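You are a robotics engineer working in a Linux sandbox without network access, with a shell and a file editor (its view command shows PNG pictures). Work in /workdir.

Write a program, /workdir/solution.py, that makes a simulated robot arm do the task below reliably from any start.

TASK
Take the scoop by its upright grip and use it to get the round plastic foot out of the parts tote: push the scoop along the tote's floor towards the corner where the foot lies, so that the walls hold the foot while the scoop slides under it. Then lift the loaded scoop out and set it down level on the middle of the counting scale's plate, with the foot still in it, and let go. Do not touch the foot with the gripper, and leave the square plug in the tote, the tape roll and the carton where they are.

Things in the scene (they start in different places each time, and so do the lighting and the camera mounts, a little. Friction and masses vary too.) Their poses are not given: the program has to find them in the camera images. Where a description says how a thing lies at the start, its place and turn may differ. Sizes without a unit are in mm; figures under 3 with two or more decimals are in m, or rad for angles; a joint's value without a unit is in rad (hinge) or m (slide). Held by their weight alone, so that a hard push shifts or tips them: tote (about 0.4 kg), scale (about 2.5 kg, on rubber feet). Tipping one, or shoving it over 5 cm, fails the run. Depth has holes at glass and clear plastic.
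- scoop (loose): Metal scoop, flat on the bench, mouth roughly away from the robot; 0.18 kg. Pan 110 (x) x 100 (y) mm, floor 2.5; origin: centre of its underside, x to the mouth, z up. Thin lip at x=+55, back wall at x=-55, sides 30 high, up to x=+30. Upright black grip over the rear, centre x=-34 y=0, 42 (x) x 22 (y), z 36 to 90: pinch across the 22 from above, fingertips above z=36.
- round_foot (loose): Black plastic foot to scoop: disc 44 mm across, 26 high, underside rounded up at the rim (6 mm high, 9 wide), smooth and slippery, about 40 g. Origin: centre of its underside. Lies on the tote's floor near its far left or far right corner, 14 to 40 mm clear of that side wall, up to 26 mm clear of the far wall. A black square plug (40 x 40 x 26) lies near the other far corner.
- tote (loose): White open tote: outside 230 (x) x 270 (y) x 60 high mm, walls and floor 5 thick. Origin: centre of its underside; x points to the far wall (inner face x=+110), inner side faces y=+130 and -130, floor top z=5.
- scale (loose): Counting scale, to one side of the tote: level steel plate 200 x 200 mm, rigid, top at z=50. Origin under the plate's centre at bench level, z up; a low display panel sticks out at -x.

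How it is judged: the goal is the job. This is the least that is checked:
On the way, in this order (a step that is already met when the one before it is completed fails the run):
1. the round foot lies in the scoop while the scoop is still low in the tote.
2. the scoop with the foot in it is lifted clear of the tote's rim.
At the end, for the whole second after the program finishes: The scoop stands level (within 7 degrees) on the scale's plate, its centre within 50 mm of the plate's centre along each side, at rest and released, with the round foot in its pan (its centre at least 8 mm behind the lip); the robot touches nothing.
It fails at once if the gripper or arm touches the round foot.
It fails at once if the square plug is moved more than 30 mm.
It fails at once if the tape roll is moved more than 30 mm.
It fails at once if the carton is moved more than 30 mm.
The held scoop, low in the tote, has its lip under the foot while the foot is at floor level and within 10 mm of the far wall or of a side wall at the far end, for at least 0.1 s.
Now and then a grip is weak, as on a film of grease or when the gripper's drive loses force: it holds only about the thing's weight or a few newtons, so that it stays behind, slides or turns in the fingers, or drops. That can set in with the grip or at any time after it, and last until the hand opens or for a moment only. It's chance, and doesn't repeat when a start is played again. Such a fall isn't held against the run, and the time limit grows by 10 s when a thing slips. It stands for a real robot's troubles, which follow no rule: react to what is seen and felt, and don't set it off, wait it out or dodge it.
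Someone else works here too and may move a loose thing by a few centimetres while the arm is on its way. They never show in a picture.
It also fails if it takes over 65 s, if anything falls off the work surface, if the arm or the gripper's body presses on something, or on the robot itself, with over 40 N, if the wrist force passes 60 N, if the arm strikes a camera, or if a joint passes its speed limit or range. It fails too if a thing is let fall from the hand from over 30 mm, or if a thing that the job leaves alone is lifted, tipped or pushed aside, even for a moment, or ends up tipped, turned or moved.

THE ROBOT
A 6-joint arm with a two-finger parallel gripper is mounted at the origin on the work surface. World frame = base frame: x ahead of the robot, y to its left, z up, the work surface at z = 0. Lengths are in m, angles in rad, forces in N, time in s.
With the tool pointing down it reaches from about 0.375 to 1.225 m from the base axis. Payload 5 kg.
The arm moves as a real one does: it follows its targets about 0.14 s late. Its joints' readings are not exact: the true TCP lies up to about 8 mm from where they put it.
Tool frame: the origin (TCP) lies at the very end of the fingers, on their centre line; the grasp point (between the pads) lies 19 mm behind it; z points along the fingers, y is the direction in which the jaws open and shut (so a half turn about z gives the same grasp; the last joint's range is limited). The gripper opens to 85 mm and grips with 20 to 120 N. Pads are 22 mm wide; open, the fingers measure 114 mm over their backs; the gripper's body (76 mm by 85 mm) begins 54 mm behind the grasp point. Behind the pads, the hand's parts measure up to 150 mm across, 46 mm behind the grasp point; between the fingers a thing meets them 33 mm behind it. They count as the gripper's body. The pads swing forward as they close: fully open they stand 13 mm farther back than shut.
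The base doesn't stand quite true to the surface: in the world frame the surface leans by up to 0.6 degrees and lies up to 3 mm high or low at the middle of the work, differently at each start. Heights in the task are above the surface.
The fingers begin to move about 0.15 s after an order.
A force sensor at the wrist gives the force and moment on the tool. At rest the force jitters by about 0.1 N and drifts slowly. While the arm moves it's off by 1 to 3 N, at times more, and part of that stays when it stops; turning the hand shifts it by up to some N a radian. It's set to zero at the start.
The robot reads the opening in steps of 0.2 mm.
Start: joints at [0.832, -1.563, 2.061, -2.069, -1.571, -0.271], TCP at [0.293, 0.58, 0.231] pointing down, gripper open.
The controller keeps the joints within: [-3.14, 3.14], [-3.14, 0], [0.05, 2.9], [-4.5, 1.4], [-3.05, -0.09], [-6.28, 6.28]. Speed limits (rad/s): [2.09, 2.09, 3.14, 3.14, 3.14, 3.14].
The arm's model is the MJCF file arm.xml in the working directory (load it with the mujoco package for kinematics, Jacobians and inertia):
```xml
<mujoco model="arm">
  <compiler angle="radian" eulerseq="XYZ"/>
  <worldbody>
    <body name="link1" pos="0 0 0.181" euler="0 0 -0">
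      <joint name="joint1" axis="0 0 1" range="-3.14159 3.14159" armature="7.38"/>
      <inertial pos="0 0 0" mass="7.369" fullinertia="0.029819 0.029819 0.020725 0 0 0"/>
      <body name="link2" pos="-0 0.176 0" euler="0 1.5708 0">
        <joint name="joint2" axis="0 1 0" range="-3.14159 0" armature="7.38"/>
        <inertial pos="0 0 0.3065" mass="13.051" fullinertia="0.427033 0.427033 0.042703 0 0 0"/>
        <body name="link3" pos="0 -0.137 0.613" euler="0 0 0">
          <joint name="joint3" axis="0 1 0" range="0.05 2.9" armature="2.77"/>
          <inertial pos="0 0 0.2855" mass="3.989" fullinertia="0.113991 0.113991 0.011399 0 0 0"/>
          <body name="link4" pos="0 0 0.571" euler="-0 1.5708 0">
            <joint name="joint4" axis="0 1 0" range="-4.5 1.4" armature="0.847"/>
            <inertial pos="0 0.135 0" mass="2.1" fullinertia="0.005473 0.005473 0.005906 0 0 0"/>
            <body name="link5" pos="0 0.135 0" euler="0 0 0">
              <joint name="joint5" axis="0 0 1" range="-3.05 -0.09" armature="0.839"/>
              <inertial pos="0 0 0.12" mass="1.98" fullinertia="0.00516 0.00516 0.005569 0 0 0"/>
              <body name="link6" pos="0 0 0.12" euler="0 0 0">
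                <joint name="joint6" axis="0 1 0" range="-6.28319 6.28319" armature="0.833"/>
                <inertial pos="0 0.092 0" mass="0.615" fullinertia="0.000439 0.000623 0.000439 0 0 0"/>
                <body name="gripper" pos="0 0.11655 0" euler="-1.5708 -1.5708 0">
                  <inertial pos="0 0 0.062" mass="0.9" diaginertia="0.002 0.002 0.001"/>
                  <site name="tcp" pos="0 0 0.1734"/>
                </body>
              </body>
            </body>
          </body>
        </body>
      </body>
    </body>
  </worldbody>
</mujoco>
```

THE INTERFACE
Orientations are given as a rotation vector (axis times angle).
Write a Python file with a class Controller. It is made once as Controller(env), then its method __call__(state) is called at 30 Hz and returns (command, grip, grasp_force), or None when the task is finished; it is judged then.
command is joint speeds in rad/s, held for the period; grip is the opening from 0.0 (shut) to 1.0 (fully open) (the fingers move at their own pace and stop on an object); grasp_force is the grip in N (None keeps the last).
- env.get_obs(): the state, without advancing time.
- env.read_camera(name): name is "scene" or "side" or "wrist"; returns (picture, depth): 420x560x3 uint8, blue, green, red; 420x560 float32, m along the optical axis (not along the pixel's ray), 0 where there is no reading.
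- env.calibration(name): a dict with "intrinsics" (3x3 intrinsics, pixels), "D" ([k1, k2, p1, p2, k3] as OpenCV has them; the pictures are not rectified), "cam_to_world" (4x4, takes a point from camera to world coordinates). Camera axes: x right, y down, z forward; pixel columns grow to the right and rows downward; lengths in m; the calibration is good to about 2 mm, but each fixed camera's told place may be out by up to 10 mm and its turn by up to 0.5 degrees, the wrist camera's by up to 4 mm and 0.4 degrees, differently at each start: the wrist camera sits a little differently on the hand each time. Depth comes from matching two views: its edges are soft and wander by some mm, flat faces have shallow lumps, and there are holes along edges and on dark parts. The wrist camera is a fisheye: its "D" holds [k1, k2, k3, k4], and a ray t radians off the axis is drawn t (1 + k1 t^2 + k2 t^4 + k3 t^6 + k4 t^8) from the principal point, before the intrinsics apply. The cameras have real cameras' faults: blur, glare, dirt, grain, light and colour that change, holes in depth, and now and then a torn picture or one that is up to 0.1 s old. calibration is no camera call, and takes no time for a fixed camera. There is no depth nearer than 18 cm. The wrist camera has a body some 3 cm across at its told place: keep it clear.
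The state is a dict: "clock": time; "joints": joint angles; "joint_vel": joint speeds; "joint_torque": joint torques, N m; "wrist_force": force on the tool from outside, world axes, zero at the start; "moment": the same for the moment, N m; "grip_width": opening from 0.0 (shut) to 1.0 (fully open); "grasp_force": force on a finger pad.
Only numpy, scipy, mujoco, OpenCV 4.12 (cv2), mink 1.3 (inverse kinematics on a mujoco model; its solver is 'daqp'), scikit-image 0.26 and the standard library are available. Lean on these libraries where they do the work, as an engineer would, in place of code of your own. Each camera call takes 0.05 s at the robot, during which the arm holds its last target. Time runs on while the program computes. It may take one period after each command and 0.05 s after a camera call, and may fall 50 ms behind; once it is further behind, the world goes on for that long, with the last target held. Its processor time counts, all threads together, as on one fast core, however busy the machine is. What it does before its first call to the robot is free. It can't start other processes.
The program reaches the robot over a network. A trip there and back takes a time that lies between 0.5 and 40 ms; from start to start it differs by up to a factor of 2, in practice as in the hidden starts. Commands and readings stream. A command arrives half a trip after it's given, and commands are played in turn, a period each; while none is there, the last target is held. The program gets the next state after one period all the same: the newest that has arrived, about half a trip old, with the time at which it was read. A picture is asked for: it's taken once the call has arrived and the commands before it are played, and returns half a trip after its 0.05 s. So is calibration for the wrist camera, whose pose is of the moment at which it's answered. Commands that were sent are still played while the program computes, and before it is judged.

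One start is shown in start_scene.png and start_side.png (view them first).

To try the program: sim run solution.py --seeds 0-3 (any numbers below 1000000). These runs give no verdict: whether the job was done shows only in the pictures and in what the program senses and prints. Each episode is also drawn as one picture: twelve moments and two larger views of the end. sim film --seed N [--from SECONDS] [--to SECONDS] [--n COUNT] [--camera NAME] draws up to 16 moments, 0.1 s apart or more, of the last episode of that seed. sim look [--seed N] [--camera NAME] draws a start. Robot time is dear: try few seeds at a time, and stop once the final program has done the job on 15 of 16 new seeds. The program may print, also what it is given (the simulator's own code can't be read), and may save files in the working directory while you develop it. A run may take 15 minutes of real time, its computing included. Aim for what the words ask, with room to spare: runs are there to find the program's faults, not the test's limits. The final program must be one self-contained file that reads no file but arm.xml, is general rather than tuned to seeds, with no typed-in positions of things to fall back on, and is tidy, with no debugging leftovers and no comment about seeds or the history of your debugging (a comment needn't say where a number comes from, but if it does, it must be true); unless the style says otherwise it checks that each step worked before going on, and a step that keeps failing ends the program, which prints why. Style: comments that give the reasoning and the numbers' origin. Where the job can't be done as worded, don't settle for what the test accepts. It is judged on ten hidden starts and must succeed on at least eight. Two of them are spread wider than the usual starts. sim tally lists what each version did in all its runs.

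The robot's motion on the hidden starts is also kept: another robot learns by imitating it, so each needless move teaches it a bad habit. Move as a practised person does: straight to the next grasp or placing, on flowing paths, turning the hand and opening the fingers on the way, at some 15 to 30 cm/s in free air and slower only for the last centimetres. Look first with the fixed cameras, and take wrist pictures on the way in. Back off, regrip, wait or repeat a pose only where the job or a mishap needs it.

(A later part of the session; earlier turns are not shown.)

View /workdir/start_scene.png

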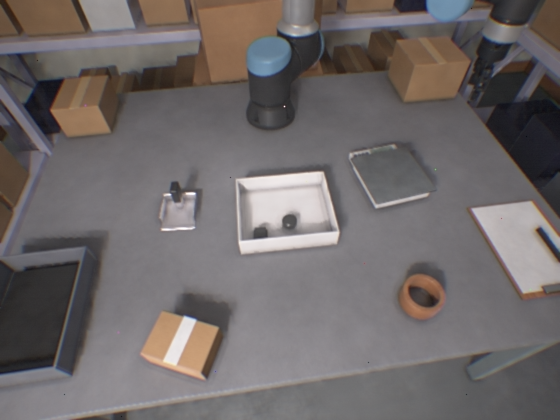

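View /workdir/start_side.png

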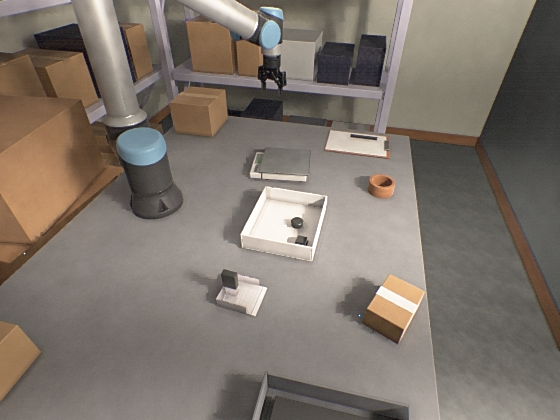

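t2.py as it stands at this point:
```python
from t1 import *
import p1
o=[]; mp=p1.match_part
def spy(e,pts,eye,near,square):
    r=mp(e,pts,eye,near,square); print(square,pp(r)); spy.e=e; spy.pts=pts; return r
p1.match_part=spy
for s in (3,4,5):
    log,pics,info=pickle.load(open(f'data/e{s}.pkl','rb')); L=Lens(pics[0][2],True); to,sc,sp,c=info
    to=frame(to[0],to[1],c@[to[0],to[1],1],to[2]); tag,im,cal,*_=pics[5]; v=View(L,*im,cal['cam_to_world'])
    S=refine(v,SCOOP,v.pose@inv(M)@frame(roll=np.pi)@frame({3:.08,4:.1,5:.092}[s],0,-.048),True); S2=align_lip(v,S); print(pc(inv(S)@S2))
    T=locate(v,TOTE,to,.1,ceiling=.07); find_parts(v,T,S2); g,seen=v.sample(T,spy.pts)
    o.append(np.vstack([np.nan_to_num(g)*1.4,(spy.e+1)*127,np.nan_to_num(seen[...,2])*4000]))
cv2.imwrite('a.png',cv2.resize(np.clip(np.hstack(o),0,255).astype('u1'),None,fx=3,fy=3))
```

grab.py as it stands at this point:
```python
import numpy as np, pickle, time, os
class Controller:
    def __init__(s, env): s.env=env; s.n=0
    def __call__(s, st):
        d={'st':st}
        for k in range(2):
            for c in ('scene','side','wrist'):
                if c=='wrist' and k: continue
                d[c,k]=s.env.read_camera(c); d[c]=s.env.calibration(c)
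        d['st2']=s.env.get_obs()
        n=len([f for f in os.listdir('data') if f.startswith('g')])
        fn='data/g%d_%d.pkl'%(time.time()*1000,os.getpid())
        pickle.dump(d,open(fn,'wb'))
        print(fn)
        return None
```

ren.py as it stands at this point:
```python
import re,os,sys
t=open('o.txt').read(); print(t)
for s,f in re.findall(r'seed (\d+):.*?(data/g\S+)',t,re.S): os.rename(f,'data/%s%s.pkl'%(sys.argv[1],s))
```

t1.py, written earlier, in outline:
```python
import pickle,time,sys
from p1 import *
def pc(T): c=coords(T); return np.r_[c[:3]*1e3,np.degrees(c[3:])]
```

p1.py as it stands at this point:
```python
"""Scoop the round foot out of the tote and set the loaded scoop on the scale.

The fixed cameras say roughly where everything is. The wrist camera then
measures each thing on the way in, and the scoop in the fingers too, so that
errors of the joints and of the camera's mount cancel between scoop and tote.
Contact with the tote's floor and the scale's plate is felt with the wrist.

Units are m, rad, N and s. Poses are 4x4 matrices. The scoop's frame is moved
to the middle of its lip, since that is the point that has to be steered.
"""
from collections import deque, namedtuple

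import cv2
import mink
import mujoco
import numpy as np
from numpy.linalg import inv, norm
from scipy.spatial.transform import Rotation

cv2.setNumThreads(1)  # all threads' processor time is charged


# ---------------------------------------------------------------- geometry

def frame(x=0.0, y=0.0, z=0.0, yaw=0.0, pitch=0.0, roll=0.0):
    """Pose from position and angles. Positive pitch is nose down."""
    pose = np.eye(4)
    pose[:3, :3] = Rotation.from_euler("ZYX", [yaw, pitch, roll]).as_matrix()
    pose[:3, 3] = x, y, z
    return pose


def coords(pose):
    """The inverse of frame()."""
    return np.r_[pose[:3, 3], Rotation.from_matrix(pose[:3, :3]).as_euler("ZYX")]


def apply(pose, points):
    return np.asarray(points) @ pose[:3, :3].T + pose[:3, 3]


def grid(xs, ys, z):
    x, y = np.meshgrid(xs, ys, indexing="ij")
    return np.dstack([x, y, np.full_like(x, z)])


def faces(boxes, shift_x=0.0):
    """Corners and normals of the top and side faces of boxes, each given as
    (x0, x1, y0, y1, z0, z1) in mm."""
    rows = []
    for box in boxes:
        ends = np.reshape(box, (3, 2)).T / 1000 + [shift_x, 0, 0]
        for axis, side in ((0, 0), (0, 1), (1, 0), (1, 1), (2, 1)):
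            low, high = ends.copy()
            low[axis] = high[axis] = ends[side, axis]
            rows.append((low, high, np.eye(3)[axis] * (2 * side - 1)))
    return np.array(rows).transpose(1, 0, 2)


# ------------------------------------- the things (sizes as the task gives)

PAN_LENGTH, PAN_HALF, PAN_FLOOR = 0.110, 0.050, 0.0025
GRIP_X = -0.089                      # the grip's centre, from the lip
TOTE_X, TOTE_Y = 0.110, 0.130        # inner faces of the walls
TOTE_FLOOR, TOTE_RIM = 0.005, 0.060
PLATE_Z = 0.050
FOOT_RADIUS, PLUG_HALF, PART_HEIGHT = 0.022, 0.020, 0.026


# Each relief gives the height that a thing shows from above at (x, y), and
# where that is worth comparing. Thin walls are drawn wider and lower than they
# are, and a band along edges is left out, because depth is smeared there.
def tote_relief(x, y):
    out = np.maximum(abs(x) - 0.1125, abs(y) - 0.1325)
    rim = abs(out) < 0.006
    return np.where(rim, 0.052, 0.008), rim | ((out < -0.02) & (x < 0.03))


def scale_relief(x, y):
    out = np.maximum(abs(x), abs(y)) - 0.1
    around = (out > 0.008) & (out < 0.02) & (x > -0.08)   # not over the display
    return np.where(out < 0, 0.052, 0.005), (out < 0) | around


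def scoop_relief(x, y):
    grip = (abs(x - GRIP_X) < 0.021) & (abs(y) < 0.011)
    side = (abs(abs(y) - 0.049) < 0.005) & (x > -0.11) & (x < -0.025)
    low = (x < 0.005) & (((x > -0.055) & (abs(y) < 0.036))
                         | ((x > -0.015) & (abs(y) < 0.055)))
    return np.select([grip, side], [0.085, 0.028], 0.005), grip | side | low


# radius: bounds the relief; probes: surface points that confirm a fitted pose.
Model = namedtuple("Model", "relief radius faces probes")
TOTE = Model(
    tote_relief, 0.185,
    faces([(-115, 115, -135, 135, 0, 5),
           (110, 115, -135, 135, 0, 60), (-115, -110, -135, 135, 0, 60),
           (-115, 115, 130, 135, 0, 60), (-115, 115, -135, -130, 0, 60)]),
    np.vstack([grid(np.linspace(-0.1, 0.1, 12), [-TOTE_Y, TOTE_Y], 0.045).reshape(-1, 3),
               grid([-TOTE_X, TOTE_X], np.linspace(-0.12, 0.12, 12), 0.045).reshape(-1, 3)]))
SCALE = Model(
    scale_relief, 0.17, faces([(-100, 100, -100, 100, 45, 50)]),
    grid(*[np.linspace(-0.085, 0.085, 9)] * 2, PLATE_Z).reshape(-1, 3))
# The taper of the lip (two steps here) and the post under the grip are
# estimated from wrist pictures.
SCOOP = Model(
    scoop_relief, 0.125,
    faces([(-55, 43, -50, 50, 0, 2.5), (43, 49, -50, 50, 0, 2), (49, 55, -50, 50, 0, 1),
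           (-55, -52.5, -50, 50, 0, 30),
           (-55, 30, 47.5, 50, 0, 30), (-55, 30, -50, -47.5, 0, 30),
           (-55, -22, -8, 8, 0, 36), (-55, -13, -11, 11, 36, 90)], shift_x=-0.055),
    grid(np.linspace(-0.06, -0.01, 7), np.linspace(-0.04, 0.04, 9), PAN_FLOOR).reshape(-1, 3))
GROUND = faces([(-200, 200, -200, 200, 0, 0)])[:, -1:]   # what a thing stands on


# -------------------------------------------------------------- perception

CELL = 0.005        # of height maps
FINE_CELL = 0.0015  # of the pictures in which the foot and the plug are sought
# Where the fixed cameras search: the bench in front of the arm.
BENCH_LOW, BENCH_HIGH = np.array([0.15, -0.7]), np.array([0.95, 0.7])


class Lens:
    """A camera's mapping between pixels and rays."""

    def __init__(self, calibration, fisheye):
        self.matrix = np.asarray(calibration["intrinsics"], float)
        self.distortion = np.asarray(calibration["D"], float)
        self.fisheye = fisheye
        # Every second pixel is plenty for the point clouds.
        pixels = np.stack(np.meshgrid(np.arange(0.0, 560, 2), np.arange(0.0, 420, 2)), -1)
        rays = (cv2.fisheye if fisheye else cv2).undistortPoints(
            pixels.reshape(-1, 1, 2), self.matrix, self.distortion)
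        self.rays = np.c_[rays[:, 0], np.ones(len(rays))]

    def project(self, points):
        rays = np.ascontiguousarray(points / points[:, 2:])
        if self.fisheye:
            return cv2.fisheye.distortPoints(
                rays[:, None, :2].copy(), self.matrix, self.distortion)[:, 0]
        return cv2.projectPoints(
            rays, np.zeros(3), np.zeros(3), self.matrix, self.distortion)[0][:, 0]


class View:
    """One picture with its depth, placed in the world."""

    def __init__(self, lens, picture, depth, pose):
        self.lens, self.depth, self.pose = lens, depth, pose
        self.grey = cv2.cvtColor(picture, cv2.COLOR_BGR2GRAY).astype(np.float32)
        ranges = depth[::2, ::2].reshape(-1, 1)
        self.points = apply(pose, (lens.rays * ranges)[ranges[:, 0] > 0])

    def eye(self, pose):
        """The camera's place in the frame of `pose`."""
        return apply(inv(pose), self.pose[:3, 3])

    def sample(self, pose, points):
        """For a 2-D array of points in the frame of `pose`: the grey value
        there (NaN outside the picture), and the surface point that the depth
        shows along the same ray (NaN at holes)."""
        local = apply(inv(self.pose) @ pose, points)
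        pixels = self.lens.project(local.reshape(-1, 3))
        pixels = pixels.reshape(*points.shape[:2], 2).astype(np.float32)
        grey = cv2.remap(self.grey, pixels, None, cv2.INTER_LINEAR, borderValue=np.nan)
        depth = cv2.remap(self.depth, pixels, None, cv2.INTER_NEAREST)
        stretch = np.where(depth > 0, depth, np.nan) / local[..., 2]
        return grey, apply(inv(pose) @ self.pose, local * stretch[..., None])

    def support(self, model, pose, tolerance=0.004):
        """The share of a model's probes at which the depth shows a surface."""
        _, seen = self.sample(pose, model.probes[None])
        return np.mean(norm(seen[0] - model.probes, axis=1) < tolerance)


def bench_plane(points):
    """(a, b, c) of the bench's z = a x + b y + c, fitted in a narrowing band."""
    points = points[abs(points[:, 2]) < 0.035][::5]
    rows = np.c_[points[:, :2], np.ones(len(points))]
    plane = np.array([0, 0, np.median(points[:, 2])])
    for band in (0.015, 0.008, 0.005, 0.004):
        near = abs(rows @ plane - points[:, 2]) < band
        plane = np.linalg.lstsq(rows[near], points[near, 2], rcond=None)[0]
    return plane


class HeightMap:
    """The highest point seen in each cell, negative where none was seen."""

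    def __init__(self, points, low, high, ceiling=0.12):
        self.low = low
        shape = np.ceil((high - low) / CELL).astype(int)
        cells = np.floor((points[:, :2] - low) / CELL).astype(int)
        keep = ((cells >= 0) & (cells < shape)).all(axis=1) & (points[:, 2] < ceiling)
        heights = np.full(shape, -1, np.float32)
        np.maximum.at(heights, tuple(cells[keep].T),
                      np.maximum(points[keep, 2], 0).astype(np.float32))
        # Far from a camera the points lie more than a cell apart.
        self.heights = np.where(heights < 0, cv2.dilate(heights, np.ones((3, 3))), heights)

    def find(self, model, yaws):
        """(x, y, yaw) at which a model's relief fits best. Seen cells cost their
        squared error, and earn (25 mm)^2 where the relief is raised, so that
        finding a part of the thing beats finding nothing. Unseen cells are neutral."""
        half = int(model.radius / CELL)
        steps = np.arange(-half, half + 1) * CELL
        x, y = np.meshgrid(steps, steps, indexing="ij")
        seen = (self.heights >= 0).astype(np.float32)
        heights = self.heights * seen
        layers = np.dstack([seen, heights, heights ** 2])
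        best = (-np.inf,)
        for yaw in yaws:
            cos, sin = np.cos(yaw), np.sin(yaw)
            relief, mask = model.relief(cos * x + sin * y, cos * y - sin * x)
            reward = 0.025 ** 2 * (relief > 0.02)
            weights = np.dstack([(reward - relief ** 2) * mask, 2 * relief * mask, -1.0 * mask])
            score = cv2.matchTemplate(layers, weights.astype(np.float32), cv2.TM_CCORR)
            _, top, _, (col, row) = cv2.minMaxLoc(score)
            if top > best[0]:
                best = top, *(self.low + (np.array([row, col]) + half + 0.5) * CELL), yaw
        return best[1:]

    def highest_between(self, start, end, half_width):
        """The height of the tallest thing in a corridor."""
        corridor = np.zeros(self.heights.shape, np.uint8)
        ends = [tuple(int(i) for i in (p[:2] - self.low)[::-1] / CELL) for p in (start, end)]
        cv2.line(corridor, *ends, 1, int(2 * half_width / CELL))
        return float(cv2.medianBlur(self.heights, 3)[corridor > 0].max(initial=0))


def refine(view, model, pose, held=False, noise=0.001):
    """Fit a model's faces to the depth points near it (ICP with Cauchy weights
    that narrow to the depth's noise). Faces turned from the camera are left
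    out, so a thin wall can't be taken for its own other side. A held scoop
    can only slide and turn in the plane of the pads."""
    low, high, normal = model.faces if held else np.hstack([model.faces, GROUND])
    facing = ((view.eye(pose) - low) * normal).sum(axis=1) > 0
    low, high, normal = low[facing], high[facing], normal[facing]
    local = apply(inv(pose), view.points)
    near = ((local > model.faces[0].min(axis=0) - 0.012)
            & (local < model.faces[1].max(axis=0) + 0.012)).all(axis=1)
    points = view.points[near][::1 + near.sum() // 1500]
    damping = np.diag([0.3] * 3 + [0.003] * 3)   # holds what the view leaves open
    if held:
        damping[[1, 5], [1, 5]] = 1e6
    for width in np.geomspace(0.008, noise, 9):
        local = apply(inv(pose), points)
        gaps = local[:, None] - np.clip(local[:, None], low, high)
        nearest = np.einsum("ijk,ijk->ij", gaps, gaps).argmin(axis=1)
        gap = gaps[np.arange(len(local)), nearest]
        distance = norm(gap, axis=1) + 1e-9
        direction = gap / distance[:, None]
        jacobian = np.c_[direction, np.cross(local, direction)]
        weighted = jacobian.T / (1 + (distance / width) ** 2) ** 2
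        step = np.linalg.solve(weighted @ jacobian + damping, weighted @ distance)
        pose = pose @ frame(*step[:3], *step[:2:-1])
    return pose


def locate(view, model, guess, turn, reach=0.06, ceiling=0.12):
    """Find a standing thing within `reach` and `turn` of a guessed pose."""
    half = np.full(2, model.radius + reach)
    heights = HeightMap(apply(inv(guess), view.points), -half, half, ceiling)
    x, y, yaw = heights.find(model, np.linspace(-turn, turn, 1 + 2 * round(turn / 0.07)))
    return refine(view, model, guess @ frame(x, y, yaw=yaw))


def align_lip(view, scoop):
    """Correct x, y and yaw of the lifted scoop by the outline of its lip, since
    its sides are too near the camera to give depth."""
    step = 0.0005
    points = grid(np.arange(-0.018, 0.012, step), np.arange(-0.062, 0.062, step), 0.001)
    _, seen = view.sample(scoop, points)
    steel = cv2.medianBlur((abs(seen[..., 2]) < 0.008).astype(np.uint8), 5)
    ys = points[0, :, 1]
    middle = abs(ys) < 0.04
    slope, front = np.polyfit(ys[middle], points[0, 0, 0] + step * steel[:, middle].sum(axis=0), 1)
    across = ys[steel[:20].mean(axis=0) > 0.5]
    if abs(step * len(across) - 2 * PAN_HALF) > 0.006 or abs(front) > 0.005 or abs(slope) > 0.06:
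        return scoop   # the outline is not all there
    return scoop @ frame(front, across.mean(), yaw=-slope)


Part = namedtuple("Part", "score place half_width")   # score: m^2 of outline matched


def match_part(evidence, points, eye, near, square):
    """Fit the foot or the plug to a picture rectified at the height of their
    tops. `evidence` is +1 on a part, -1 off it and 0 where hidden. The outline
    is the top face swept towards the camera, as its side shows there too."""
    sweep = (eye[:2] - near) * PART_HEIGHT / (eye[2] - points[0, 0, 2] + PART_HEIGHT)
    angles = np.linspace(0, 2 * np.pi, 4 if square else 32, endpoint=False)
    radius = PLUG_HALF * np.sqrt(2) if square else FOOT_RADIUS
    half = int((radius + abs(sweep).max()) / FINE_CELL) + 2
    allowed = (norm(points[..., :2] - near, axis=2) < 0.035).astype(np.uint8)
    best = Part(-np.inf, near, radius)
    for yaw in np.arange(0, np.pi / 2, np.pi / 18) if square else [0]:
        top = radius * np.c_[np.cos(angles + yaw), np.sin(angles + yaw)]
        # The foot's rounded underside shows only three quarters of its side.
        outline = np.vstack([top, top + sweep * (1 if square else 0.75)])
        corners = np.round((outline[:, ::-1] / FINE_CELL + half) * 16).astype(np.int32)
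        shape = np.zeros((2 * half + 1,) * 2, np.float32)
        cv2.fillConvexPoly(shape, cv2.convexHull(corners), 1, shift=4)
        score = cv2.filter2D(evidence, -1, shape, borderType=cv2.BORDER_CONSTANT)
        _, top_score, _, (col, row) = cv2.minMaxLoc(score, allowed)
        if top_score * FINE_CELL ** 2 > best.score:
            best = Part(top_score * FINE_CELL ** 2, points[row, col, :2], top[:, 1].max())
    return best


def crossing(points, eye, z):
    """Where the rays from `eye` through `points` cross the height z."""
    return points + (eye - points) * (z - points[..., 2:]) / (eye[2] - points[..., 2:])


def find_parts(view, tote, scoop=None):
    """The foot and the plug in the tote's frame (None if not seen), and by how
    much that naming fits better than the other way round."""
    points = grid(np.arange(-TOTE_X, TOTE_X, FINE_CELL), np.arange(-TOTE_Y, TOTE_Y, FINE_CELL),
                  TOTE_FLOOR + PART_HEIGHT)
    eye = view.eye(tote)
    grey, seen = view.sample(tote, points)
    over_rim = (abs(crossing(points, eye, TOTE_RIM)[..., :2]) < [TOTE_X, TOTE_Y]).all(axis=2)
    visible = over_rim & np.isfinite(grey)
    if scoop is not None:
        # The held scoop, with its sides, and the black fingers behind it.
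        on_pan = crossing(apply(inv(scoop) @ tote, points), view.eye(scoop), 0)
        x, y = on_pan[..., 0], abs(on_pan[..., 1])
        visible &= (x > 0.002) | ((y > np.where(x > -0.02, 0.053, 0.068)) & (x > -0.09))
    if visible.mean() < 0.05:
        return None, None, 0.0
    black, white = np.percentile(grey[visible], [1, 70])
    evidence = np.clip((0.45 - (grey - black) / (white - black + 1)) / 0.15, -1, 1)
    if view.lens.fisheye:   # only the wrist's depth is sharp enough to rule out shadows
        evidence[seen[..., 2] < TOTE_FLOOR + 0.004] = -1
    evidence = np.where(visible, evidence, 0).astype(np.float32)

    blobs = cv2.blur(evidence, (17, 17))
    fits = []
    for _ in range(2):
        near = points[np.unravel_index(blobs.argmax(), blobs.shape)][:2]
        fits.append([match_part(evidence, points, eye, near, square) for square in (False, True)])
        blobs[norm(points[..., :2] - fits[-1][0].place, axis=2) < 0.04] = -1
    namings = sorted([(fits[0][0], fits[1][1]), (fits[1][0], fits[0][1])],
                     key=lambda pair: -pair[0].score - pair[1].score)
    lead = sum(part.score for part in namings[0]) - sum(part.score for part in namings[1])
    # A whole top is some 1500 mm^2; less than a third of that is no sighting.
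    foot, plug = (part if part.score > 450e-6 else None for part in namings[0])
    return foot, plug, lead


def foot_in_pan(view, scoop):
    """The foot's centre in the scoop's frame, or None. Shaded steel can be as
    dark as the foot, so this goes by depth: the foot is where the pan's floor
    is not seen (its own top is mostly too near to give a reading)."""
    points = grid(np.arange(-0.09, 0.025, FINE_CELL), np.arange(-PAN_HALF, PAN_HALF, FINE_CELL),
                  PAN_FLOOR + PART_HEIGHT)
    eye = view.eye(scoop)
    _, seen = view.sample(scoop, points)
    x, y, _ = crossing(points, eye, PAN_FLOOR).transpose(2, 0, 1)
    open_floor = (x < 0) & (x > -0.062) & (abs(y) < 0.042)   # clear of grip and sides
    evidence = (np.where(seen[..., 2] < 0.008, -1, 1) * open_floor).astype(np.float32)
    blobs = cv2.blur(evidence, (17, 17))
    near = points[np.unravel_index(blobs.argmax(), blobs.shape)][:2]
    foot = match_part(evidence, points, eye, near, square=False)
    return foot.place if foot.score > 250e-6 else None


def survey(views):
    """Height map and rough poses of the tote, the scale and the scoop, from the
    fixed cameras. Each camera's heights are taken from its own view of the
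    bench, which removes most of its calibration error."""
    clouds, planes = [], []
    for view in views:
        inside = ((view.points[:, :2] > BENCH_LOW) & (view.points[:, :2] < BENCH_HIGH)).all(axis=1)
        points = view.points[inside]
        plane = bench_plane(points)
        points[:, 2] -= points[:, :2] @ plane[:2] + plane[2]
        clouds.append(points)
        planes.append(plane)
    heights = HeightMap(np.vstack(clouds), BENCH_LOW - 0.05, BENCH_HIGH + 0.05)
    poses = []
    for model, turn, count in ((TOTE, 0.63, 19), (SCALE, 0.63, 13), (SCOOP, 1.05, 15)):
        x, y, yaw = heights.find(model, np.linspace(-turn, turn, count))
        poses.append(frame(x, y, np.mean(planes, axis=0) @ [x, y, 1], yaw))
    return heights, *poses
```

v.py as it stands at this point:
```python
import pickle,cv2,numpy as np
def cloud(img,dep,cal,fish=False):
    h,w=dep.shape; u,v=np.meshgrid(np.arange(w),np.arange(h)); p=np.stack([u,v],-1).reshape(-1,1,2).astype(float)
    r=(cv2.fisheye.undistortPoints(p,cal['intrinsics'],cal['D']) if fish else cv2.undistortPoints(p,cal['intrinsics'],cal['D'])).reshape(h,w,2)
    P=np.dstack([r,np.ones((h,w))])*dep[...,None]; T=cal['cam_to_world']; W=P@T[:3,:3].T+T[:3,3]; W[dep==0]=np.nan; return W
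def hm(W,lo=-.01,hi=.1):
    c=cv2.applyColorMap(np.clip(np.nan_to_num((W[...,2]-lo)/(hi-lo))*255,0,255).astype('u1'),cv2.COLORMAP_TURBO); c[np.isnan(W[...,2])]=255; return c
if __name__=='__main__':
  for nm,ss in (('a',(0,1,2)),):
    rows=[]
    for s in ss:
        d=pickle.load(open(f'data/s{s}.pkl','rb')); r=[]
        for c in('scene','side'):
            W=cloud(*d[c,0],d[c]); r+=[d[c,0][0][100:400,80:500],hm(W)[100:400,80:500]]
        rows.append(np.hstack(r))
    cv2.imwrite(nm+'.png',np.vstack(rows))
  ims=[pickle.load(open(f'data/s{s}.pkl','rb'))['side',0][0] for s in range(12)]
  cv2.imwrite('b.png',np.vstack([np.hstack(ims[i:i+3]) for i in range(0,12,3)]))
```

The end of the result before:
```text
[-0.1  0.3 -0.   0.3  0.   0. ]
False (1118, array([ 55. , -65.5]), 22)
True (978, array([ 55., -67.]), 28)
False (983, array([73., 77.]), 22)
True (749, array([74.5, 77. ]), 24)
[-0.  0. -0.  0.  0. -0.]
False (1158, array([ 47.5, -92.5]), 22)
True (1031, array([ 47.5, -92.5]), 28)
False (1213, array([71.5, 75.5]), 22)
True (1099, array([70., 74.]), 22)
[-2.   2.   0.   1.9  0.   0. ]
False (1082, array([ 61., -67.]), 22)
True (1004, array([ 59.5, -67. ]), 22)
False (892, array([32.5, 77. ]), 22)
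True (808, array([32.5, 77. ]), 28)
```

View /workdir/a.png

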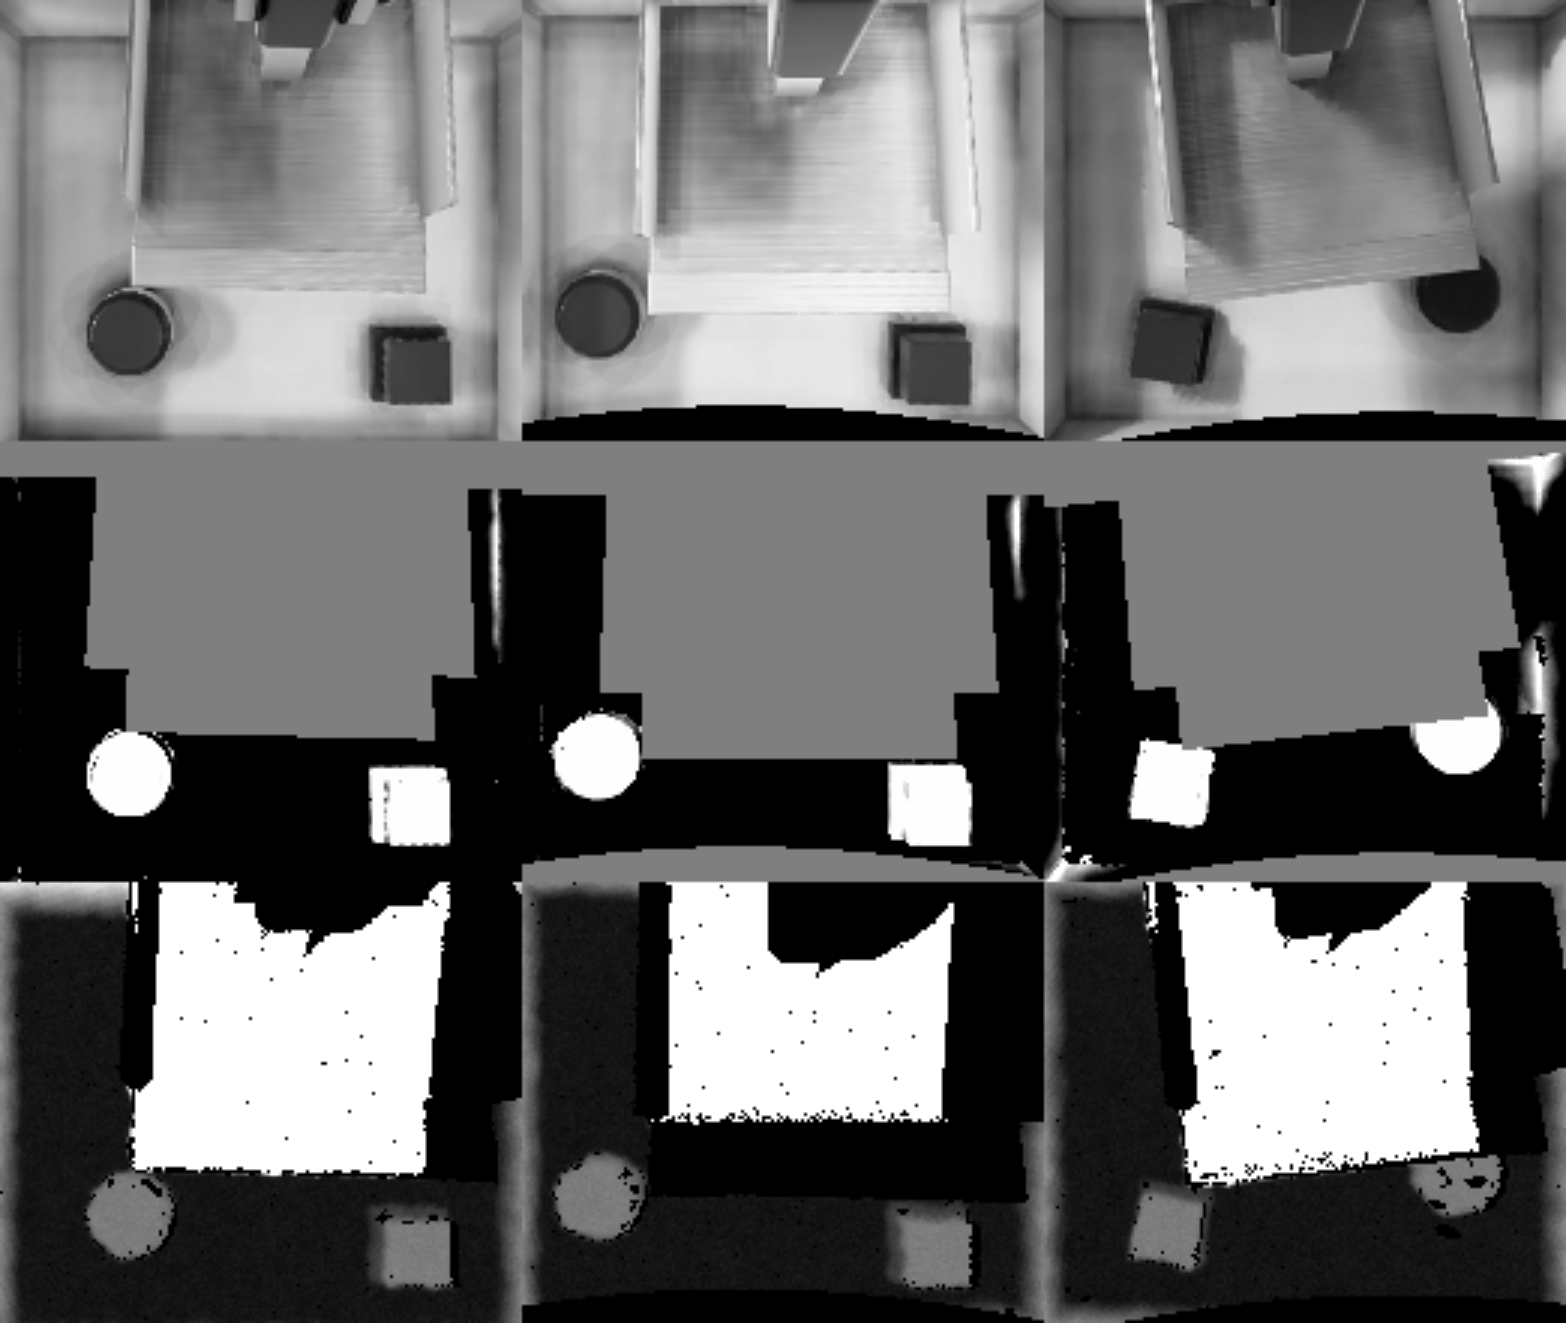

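```bash
cd /workdir; python - <<'E'
s=open('p1.py').read()
a=s.index('def match_part'); b=s.index('def find_parts')
s=s[:a]+'''def crossing(points, eye, z):
    """Where the rays from `eye` through `points` cross the height z."""
    return points + (eye - points) * (z - points[..., 2:]) / (eye[2] - points[..., 2:])


def match_part(evidence, points, eye, near, square):
    """Fit the foot or the plug to a picture rectified at the height of their
    tops. `evidence` is +1 on a part, -1 off it and 0 where hidden. The outline
    is the hull of the top and of the base as the camera sees it."""
    top_z = points[0, 0, 2]
    if square:
        corners, yaws = 4, np.arange(0, np.pi / 2, np.pi / 12)
        top_radius, base_radius = np.sqrt(2) * PLUG_TOP_HALF, np.sqrt(2) * PLUG_HALF
    else:
        corners, yaws, top_radius, base_radius = 32, [0], FOOT_RADIUS, FOOT_RADIUS
    base_z = top_z - PART_HEIGHT + 0.006   # above the foot's rounded underside
    allowed = (norm(points[..., :2] - near, axis=2) < 0.025).astype(np.uint8)
    best = Part(-np.inf, near, base_radius)
    for yaw in yaws:
        angles = yaw + np.linspace(0, 2 * np.pi, corners, endpoint=False)
        ring = np.c_[np.cos(angles), np.sin(angles)]
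        trim = FINE_CELL / 2   # a drawn polygon comes out half a cell larger
        base = np.c_[near + (base_radius - trim) * ring, np.full(corners, base_z)]
        outline = np.vstack([(top_radius - trim) * ring, crossing(base, eye, top_z)[:, :2] - near])
        half = int(abs(outline).max() / FINE_CELL) + 2
        shape = np.zeros((2 * half + 1,) * 2, np.float32)
        sixteenths = np.round((outline[:, ::-1] / FINE_CELL + half) * 16).astype(np.int32)
        cv2.fillConvexPoly(shape, cv2.convexHull(sixteenths), FINE_CELL ** 2, shift=4)
        scores = cv2.filter2D(evidence, -1, shape, borderType=cv2.BORDER_CONSTANT)
        _, score, _, (col, row) = cv2.minMaxLoc(scores, allowed)
        if score > best.score:
            best = Part(score, points[row, col, :2], base_radius * ring[:, 1].max())
    return best


'''+s[b:]
s=s.replace("0.022, 0.020, 0.026\n","0.022, 0.020, 0.026\nPLUG_TOP_HALF = 0.017                # it steps in above its base (measured in pictures)\n")
open('p1.py','w').write(s)
E
python t2.py; python t1.py | head -36 | cut -c1-170
```

```text
[-0.1  0.3 -0.   0.3  0.   0. ]
False (1247, array([ 55., -67.]), 22)
True (1176, array([ 58. , -68.5]), 24)
False (1126, array([73., 77.]), 22)
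True (1339, array([74.5, 78.5]), 20)
[-0.  0. -0.  0.  0. -0.]
False (1288, array([ 47.5, -94. ]), 22)
True (1221, array([ 50.5, -97. ]), 20)
False (1297, array([71.5, 75.5]), 22)
True (1508, array([74.5, 77. ]), 20)
[-2.   2.   0.   1.9  0.   0. ]
False (1194, array([ 61., -67.]), 22)
True (1310, array([ 62.5, -68.5]), 20)
False (955, array([34., 77.]), 22)
True (877, array([35.5, 80. ]), 27)
0 [632.5  -7.5   7.2  -8. ] [ 547.5 -327.5    4.1   -6. ] [517.5 432.5  13.    8.6] 0.56
     [634.7  -7.3  11.8  -9.5   0.2   0.7] (1440, array([ 58., -46.]), 22) (1020, array([86.5, 90.5]), 24) 31 sup 0.77 1.00 0.90 0.016 0.065
     [639.4  -8.2   7.3  -9.9  -0.4   1.4] (1771, array([ 55. , -56.5]), 22) (2340, array([82., 77.]), 24) 169 sup 0.71 0.99 0.62 0.024 0.073
1 [472.5  32.5  -2.7   8. ] [412.5 322.5  -2.    6. ] [ 442.5 -322.5   -2.4  -17.2] 0.52
     [477.2  30.1   1.1   8.6  -0.   -0.1] (1234, array([ 53.5, -79. ]), 22) (1220, array([76. , 75.5]), 20) 27 sup 0.85 1.00 0.92 0.017 0.065
     [473.5  31.6  -1.6   8.    0.4   0.1] (1083, array([ 47.5, -86.5]), 22) (1764, array([70. , 63.5]), 20) 17 sup 0.73 0.70 0.94 0.02 0.061
2 [647.5  32.5  -0.5  -8. ] [ 597.5 -287.5   -4.8   -6. ] [572.5 352.5   3.2   8.6] 0.47
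     [651.   31.2   0.4  -8.4   0.    0.9] (1266, array([82. , 84.5]), 22) (1280, array([49., 14.]), 24) 37 sup 0.85 1.00 0.92 0.021 0.083
     [659.7  30.2   3.3  -8.6  -0.6   1.1] (2121, array([85. , 75.5]), 22) (1670, array([52., 11.]), 20) 99 sup 0.71 1.00 0.62 0.028 0.07
3 [492.5  17.5  -7.    0. ] [437.5 372.5  -8.4 -12. ] [ 517.5 -307.5   -6.1   -8.6] 0.47
     [495.4  16.3  -1.3   1.6  -0.5   0.1] (1603, array([ 55., -70.]), 22) (1158, array([73. , 75.5]), 20) 133 sup 0.75 0.95 0.95 0.021 0.064
     [499.2  18.8  -7.    1.5  -2.    0.7] (1480, array([ 49., -79.]), 22) (1960, array([67. , 63.5]), 20) 158 sup 0.73 0.69 0.90 0.019 0.058
4 [612.5 -52.5   3.9  -8. ] [ 547.5 -392.5    4.7    6. ] [567.5 402.5   4.5  17.2] 0.47
     [615.1 -55.9  12.8  -7.9   0.7   0.1] (1508, array([ 53.5, -94. ]), 22) (1001, array([82., 77.]), 20) 130 sup 0.94 0.95 0.83 0.026 0.059
     [615.  -52.6  -0.1  -7.6   0.6   1. ] (776, array([  50.5, -101.5]), 22) (1823, array([80.5, 65. ]), 20) 38 sup 0.71 0.93 0.86 0.02 0.055
5 [577.5 -47.5   3.1  -4. ] [517.5 272.5   6.    6. ] [ 607.5 -332.5    0.6    0. ] 0.46
     [585.1 -59.2   9.2  -3.2  -0.2   0.2] (1394, array([43., 77.]), 22) (1527, array([ 70., -73.]), 24) 1 sup 0.81 0.94 0.95 0.017 0.059
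     [575.4 -46.6   1.5  -4.    0.    1.3] (1391, array([ 68.5, -82. ]), 22) (1389, array([37., 74.]), 20) 37 sup 0.73 0.99 0.98 0.024 0.069
6 [577.5  12.5   3.3  -4. ] [ 467.5 -292.5    2.5    6. ] [602.5 422.5   4.5 -17.2] 0.48
     [577.3   0.3   5.9  -2.    0.1   0. ] (1244, array([83.5, 92. ]), 22) (1412, array([ 71.5, -95.5]), 27) 81 sup 0.79 0.98 0.98 0.016 0.061
     [579.1  10.9   3.6  -3.2  -0.3  -0. ] (2102, array([88. , 69.5]), 22) (2496, array([83.5, 84.5]), 28) 56 sup 0.73 1.00 0.81 0.022 0.059
7 [627.5 -42.5   4.3  -4. ] [ 562.5 -387.5    0.6   -6. ] [427.5 427.5   8.8  17.2] 0.45
     [627.2 -41.4   7.2  -5.8   0.2   0.6] (1760, array([ 68.5, -64. ]), 22) (1545, array([73. , 93.5]), 27) 68 sup 0.85 1.00 0.86 0.016 0.054
     [630.3 -43.3   4.1  -4.9  -0.9   0.9] (1955, array([71.5, 78.5]), 22) (1711, array([ 62.5, -68.5]), 20) 14 sup 0.73 1.00 0.75 0.017 0.055
8 [537.5 -72.5  -1.6   8. ] [ 472.5 -422.5    0.5    6. ] [522.5 387.5  -4.   -8.6] 0.46
     [543.5 -70.4  -1.    6.2  -0.1  -0.3] (1253, array([ 73., -85.]), 22) (1185, array([70., 23.]), 24) 6 sup 0.75 0.99 1.00 0.014 0.057
     [532.7 -77.6   1.8   6.    0.6  -0.1] (1685, array([64., 20.]), 22) (1238, array([ 67. , -86.5]), 27) 15 sup 0.77 0.98 0.76 0.019 0.066
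9 [497.5 112.5  -5.3   8. ] [ 412.5 -212.5   -5.8   -6. ] [507.5 317.5  -4.6  -8.6] 0.63
     [503.3 102.9  -0.2   5.7   0.1   0. ] (1445, array([ 71.5, -86.5]), 22) (1370, array([41.5, 69.5]), 27) 123 sup 0.83 1.00 0.94 0.015 0.054
     [500.5 110.7  -4.8   5.6   0.    1. ] (2137, array([37. , 63.5]), 22) (780, array([ 65.5, -89.5]), 24) 114 sup 0.65 1.00 0.32 0.014 0.058
10 [542.5 -32.5   3.5  -8. ] [ 457.5 -352.5    1.    -6. ] [492.5 322.5   7.3 -17.2] 0.47
     [546.9 -34.6   6.4  -7.6   0.5   0.5] (1716, array([ 64., -31.]), 22) (1061, array([79. , 72.5]), 20) 75 sup 0.83 0.98 1.00 0.016 0.054
     [535.8 -30.7   5.3  -7.    0.7   1.3] (1686, array([ 59.5, -37. ]), 22) (2109, array([76., 65.]), 20) 23 sup 0.79 1.00 0.95 0.021 0.055
11 [542.5 -87.5   2.1  -8. ] [ 482.5 -402.5    2.8    6. ] [452.5 397.5   0.8   0. ] 0.59
     [542.3 -91.9  -0.5  -8.9   0.4  -0.1] (1407, array([38.5, 27.5]), 22) (814, array([ 86.5, -77.5]), 20) 35 sup 0.75 1.00 0.94 0.021 0.072
     [551.  -89.2  10.   -8.5  -1.   -0.1] (1929, array([35.5, 17. ]), 22) (1293, array([ 85., -85.]), 20) 167 sup 0.83 1.00 0.41 0.029 0.058
Exception ignored on flushing sys.stdout:
BrokenPipeError: [Errno 32] Broken pipe
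```

```bash
cd /workdir; sim run grab.py --seeds 12-27 > o.txt; python ren.py s >/dev/null; cat > t3.py <<'E'
from t1 import *
import p1
o=[]; mp=p1.match_part
def spy(e,pts,eye,near,square):
    spy.e=e; spy.pts=pts; return mp(e,pts,eye,near,square)
p1.match_part=spy; C=[]
for s in range(28):
    d=pickle.load(open(f'data/s{s}.pkl','rb')); L={n:Lens(d[n],False) for n in('scene','side')}
    V=[View(L[n],*d[n,0],d[n]['cam_to_world']) for n in L]; H,to,sc,sp=survey(V); r=[]; Ts=[]
    print(s,pc(to)[[0,1,3]],pc(sc)[[0,1,3]],pc(sp)[[0,1,3]])
    for v in V:
        T=refine(v,TOTE,to,noise=.004); Ts.append(T); find_parts(v,T); g,_=v.sample(T,spy.pts); g=np.nan_to_num(g)
        r+=[(g*255/g.max())[70:],((spy.e+1)*127)[70:]]
    C.append(Ts); im=np.vstack(r).astype('u1'); cv2.putText(im,str(s),(80,15),0,.5,0); o.append(im)
pickle.dump(C,open('data/totes.pk','wb'))
cv2.imwrite('a.png',cv2.resize(np.vstack([np.hstack(o[i:i+7]) for i in range(0,28,7)]),None,fx=1.5,fy=1.5))
E
OMP_NUM_THREADS=1 OPENBLAS_NUM_THREADS=1 python t3.py
```

View /workdir/a.png

```text
0 [632.5  -7.5  -8. ] [ 547.5 -327.5   -6. ] [517.5 432.5   8.6]
1 [472.5  32.5   8. ] [412.5 322.5   6. ] [ 442.5 -322.5  -17.2]
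2 [647.5  32.5  -8. ] [ 597.5 -287.5   -6. ] [572.5 352.5   8.6]
3 [492.5  17.5   0. ] [437.5 372.5 -12. ] [ 517.5 -307.5   -8.6]
4 [612.5 -52.5  -8. ] [ 547.5 -392.5    6. ] [567.5 402.5  17.2]
5 [577.5 -47.5  -4. ] [517.5 272.5   6. ] [ 607.5 -332.5    0. ]
6 [577.5  12.5  -4. ] [ 467.5 -292.5    6. ] [602.5 422.5 -17.2]
7 [627.5 -42.5  -4. ] [ 562.5 -387.5   -6. ] [427.5 427.5  17.2]
8 [537.5 -72.5   8. ] [ 472.5 -422.5    6. ] [522.5 387.5  -8.6]
9 [497.5 112.5   8. ] [ 412.5 -212.5   -6. ] [507.5 317.5  -8.6]
10 [542.5 -32.5  -8. ] [ 457.5 -352.5   -6. ] [492.5 322.5 -17.2]
11 [542.5 -87.5  -8. ] [ 482.5 -402.5    6. ] [452.5 397.5   0. ]
12 [487.5 -52.5  -8. ] [ 452.5 -417.5    6. ] [412.5 427.5  -8.6]
13 [547.5 -77.5  -4. ] [ 417.5 -412.5   -6. ] [532.5 257.5   0. ]
14 [647.5 -77.5   8. ] [567.5 257.5  -6. ] [ 482.5 -237.5   -8.6]
15 [522.5  -7.5  -8. ] [ 407.5 -352.5   -6. ] [522.5 232.5  -8.6]
16 [612.5 -27.5  -4. ] [ 502.5 -357.5    6. ] [617.5 397.5   8.6]
17 [532.5  17.5  -4. ] [ 442.5 -307.5   -6. ] [502.5 447.5   8.6]
18 [497.5  -2.5  -8. ] [ 432.5 -337.5   -6. ] [477.5 247.5   8.6]
19 [557.5 117.5  -8. ] [487.5 422.5  -6. ] [ 527.5 -402.5    0. ]
20 [597.5  42.5   0. ] [ 487.5 -287.5    0. ] [457.5 322.5   8.6]
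21 [592.5  22.5  -8. ] [472.5 357.5  -6. ] [ 447.5 -402.5  -17.2]
22 [612.5  77.5   4. ] [522.5 407.5  -6. ] [ 502.5 -427.5    0. ]
23 [497.5  12.5  -8. ] [ 422.5 -322.5   -6. ] [442.5 312.5   0. ]
24 [492.5 -72.5   0. ] [ 402.5 -402.5    6. ] [437.5 417.5  -8.6]
25 [502.5 -12.5  -4. ] [ 457.5 -317.5    0. ] [582.5 222.5   0. ]
26 [622.5  87.5   4. ] [537.5 412.5  -6. ] [ 507.5 -297.5    0. ]
27 [482.5  82.5  -4. ] [ 367.5 -217.5    6. ] [497.5 322.5   8.6]
```

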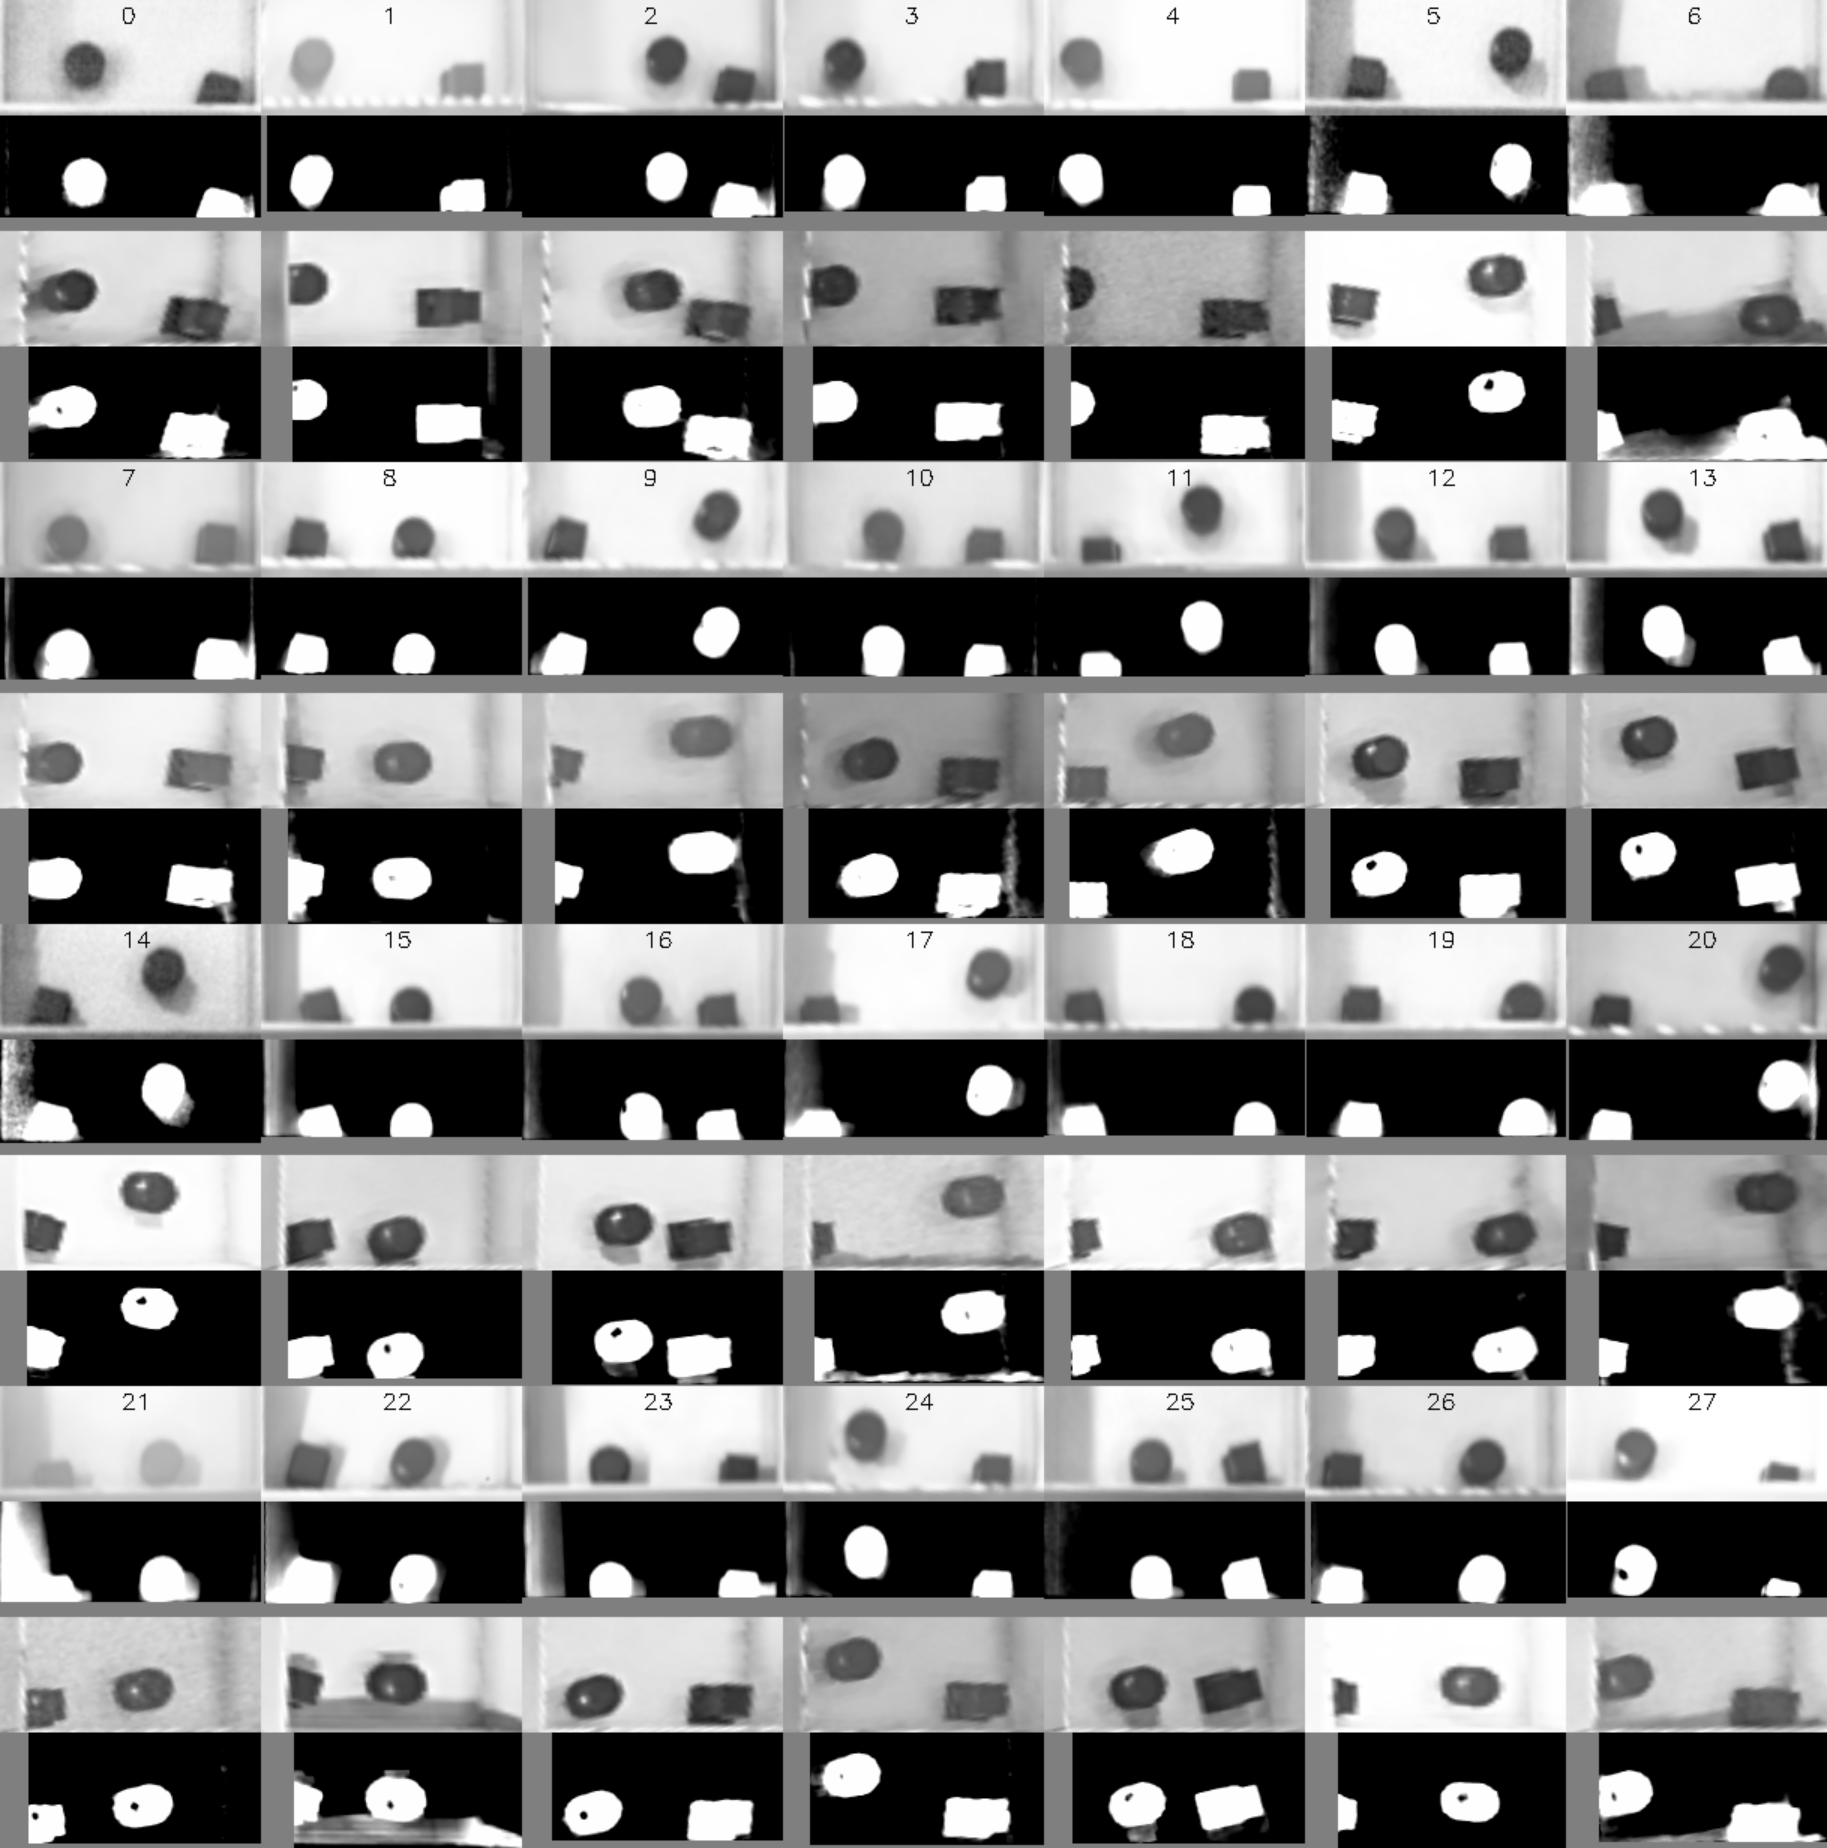

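```bash
cd /workdir; cat > t4.py <<'E'
import pickle,numpy as np,itertools,sys
from multiprocessing import Pool
src=open('p1.py').read()
lab=np.array([-1 if c=='L' else 1 for c in 'LLLLLRRLRRLRLLRRLRRRRRRLLLRL'])
Ts=pickle.load(open('data/totes.pk','rb')); D=[pickle.load(open(f'data/s{s}.pkl','rb')) for s in range(28)]
def f(a):
    th,pz,fz,pt=a
    g={}; exec(src.replace('(0.45 - (grey',f'({th} - (grey').replace('PART_HEIGHT + 0.006',f'PART_HEIGHT + ({pz} if square else {fz})').replace('PLUG_TOP_HALF = 0.017',f'PLUG_TOP_HALF = {pt}').replace('450e-6','0'),g)
    L={n:g['Lens'](D[0][n],False) for n in('scene','side')}; R=np.zeros((28,2))
    for s,d in enumerate(D):
        for i,n in enumerate(L):
            F,P,l=g['find_parts'](g['View'](L[n],*d[n,0],d[n]['cam_to_world']),Ts[s][i])
            if F and P: R[s,i]=l*1e6*np.sign(F.place[1]-P.place[1])*lab[s]
    return a,(R<=0).sum(0),np.sort(R.sum(1))[:5].round(),np.median(R,0).round()
for r in Pool(4).map(f,list(itertools.product((.25,.35),(0,.004),(.006,.011),(.017,.0185)))): print(*r)
E
OMP_NUM_THREADS=1 OPENBLAS_NUM_THREADS=1 python t4.py
```

```text
(0.25, 0, 0.006, 0.017) [5 7] [-395. -242. -150.  -29.    3.] [44. 74.]
(0.25, 0, 0.006, 0.0185) [3 6] [-261. -230. -100.  -77.  -64.] [71. 84.]
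(0.25, 0, 0.011, 0.017) [2 6] [-293. -239.  -30.   30.   56.] [109. 273.]
(0.25, 0, 0.011, 0.0185) [1 5] [-226. -160.  -51.  -38.   20.] [115. 271.]
(0.25, 0.004, 0.006, 0.017) [12 13] [-251. -110.  -98.  -62.  -56.] [7. 3.]
(0.25, 0.004, 0.006, 0.0185) [5 3] [-91. -47.  -6.  10.  22.] [34. 53.]
(0.25, 0.004, 0.011, 0.017) [2 3] [-149.  -58.   73.  103.  144.] [ 80. 179.]
(0.25, 0.004, 0.011, 0.0185) [2 3] [-43.  10. 114. 117. 139.] [110. 250.]
(0.35, 0, 0.006, 0.017) [1 9] [-266. -229. -225. -219. -135.] [ 59. 120.]
(0.35, 0, 0.006, 0.0185) [1 6] [-193. -168. -162. -133. -116.] [100. 156.]
(0.35, 0, 0.011, 0.017) [1 5] [-203. -198. -188. -171.  -79.] [117. 277.]
(0.35, 0, 0.011, 0.0185) [2 5] [-273. -145. -140. -100.   18.] [188. 341.]
(0.35, 0.004, 0.006, 0.017) [5 9] [-191. -118. -103.  -62.  -37.] [38. 26.]
(0.35, 0.004, 0.006, 0.0185) [1 5] [-50. -26.  -7.  -6.   9.] [61. 96.]
(0.35, 0.004, 0.011, 0.017) [0 5] [-96. -84.   6.  22.  48.] [ 95. 203.]
(0.35, 0.004, 0.011, 0.0185) [0 3] [-207.   -5.   41.   62.  160.] [142. 280.]
```

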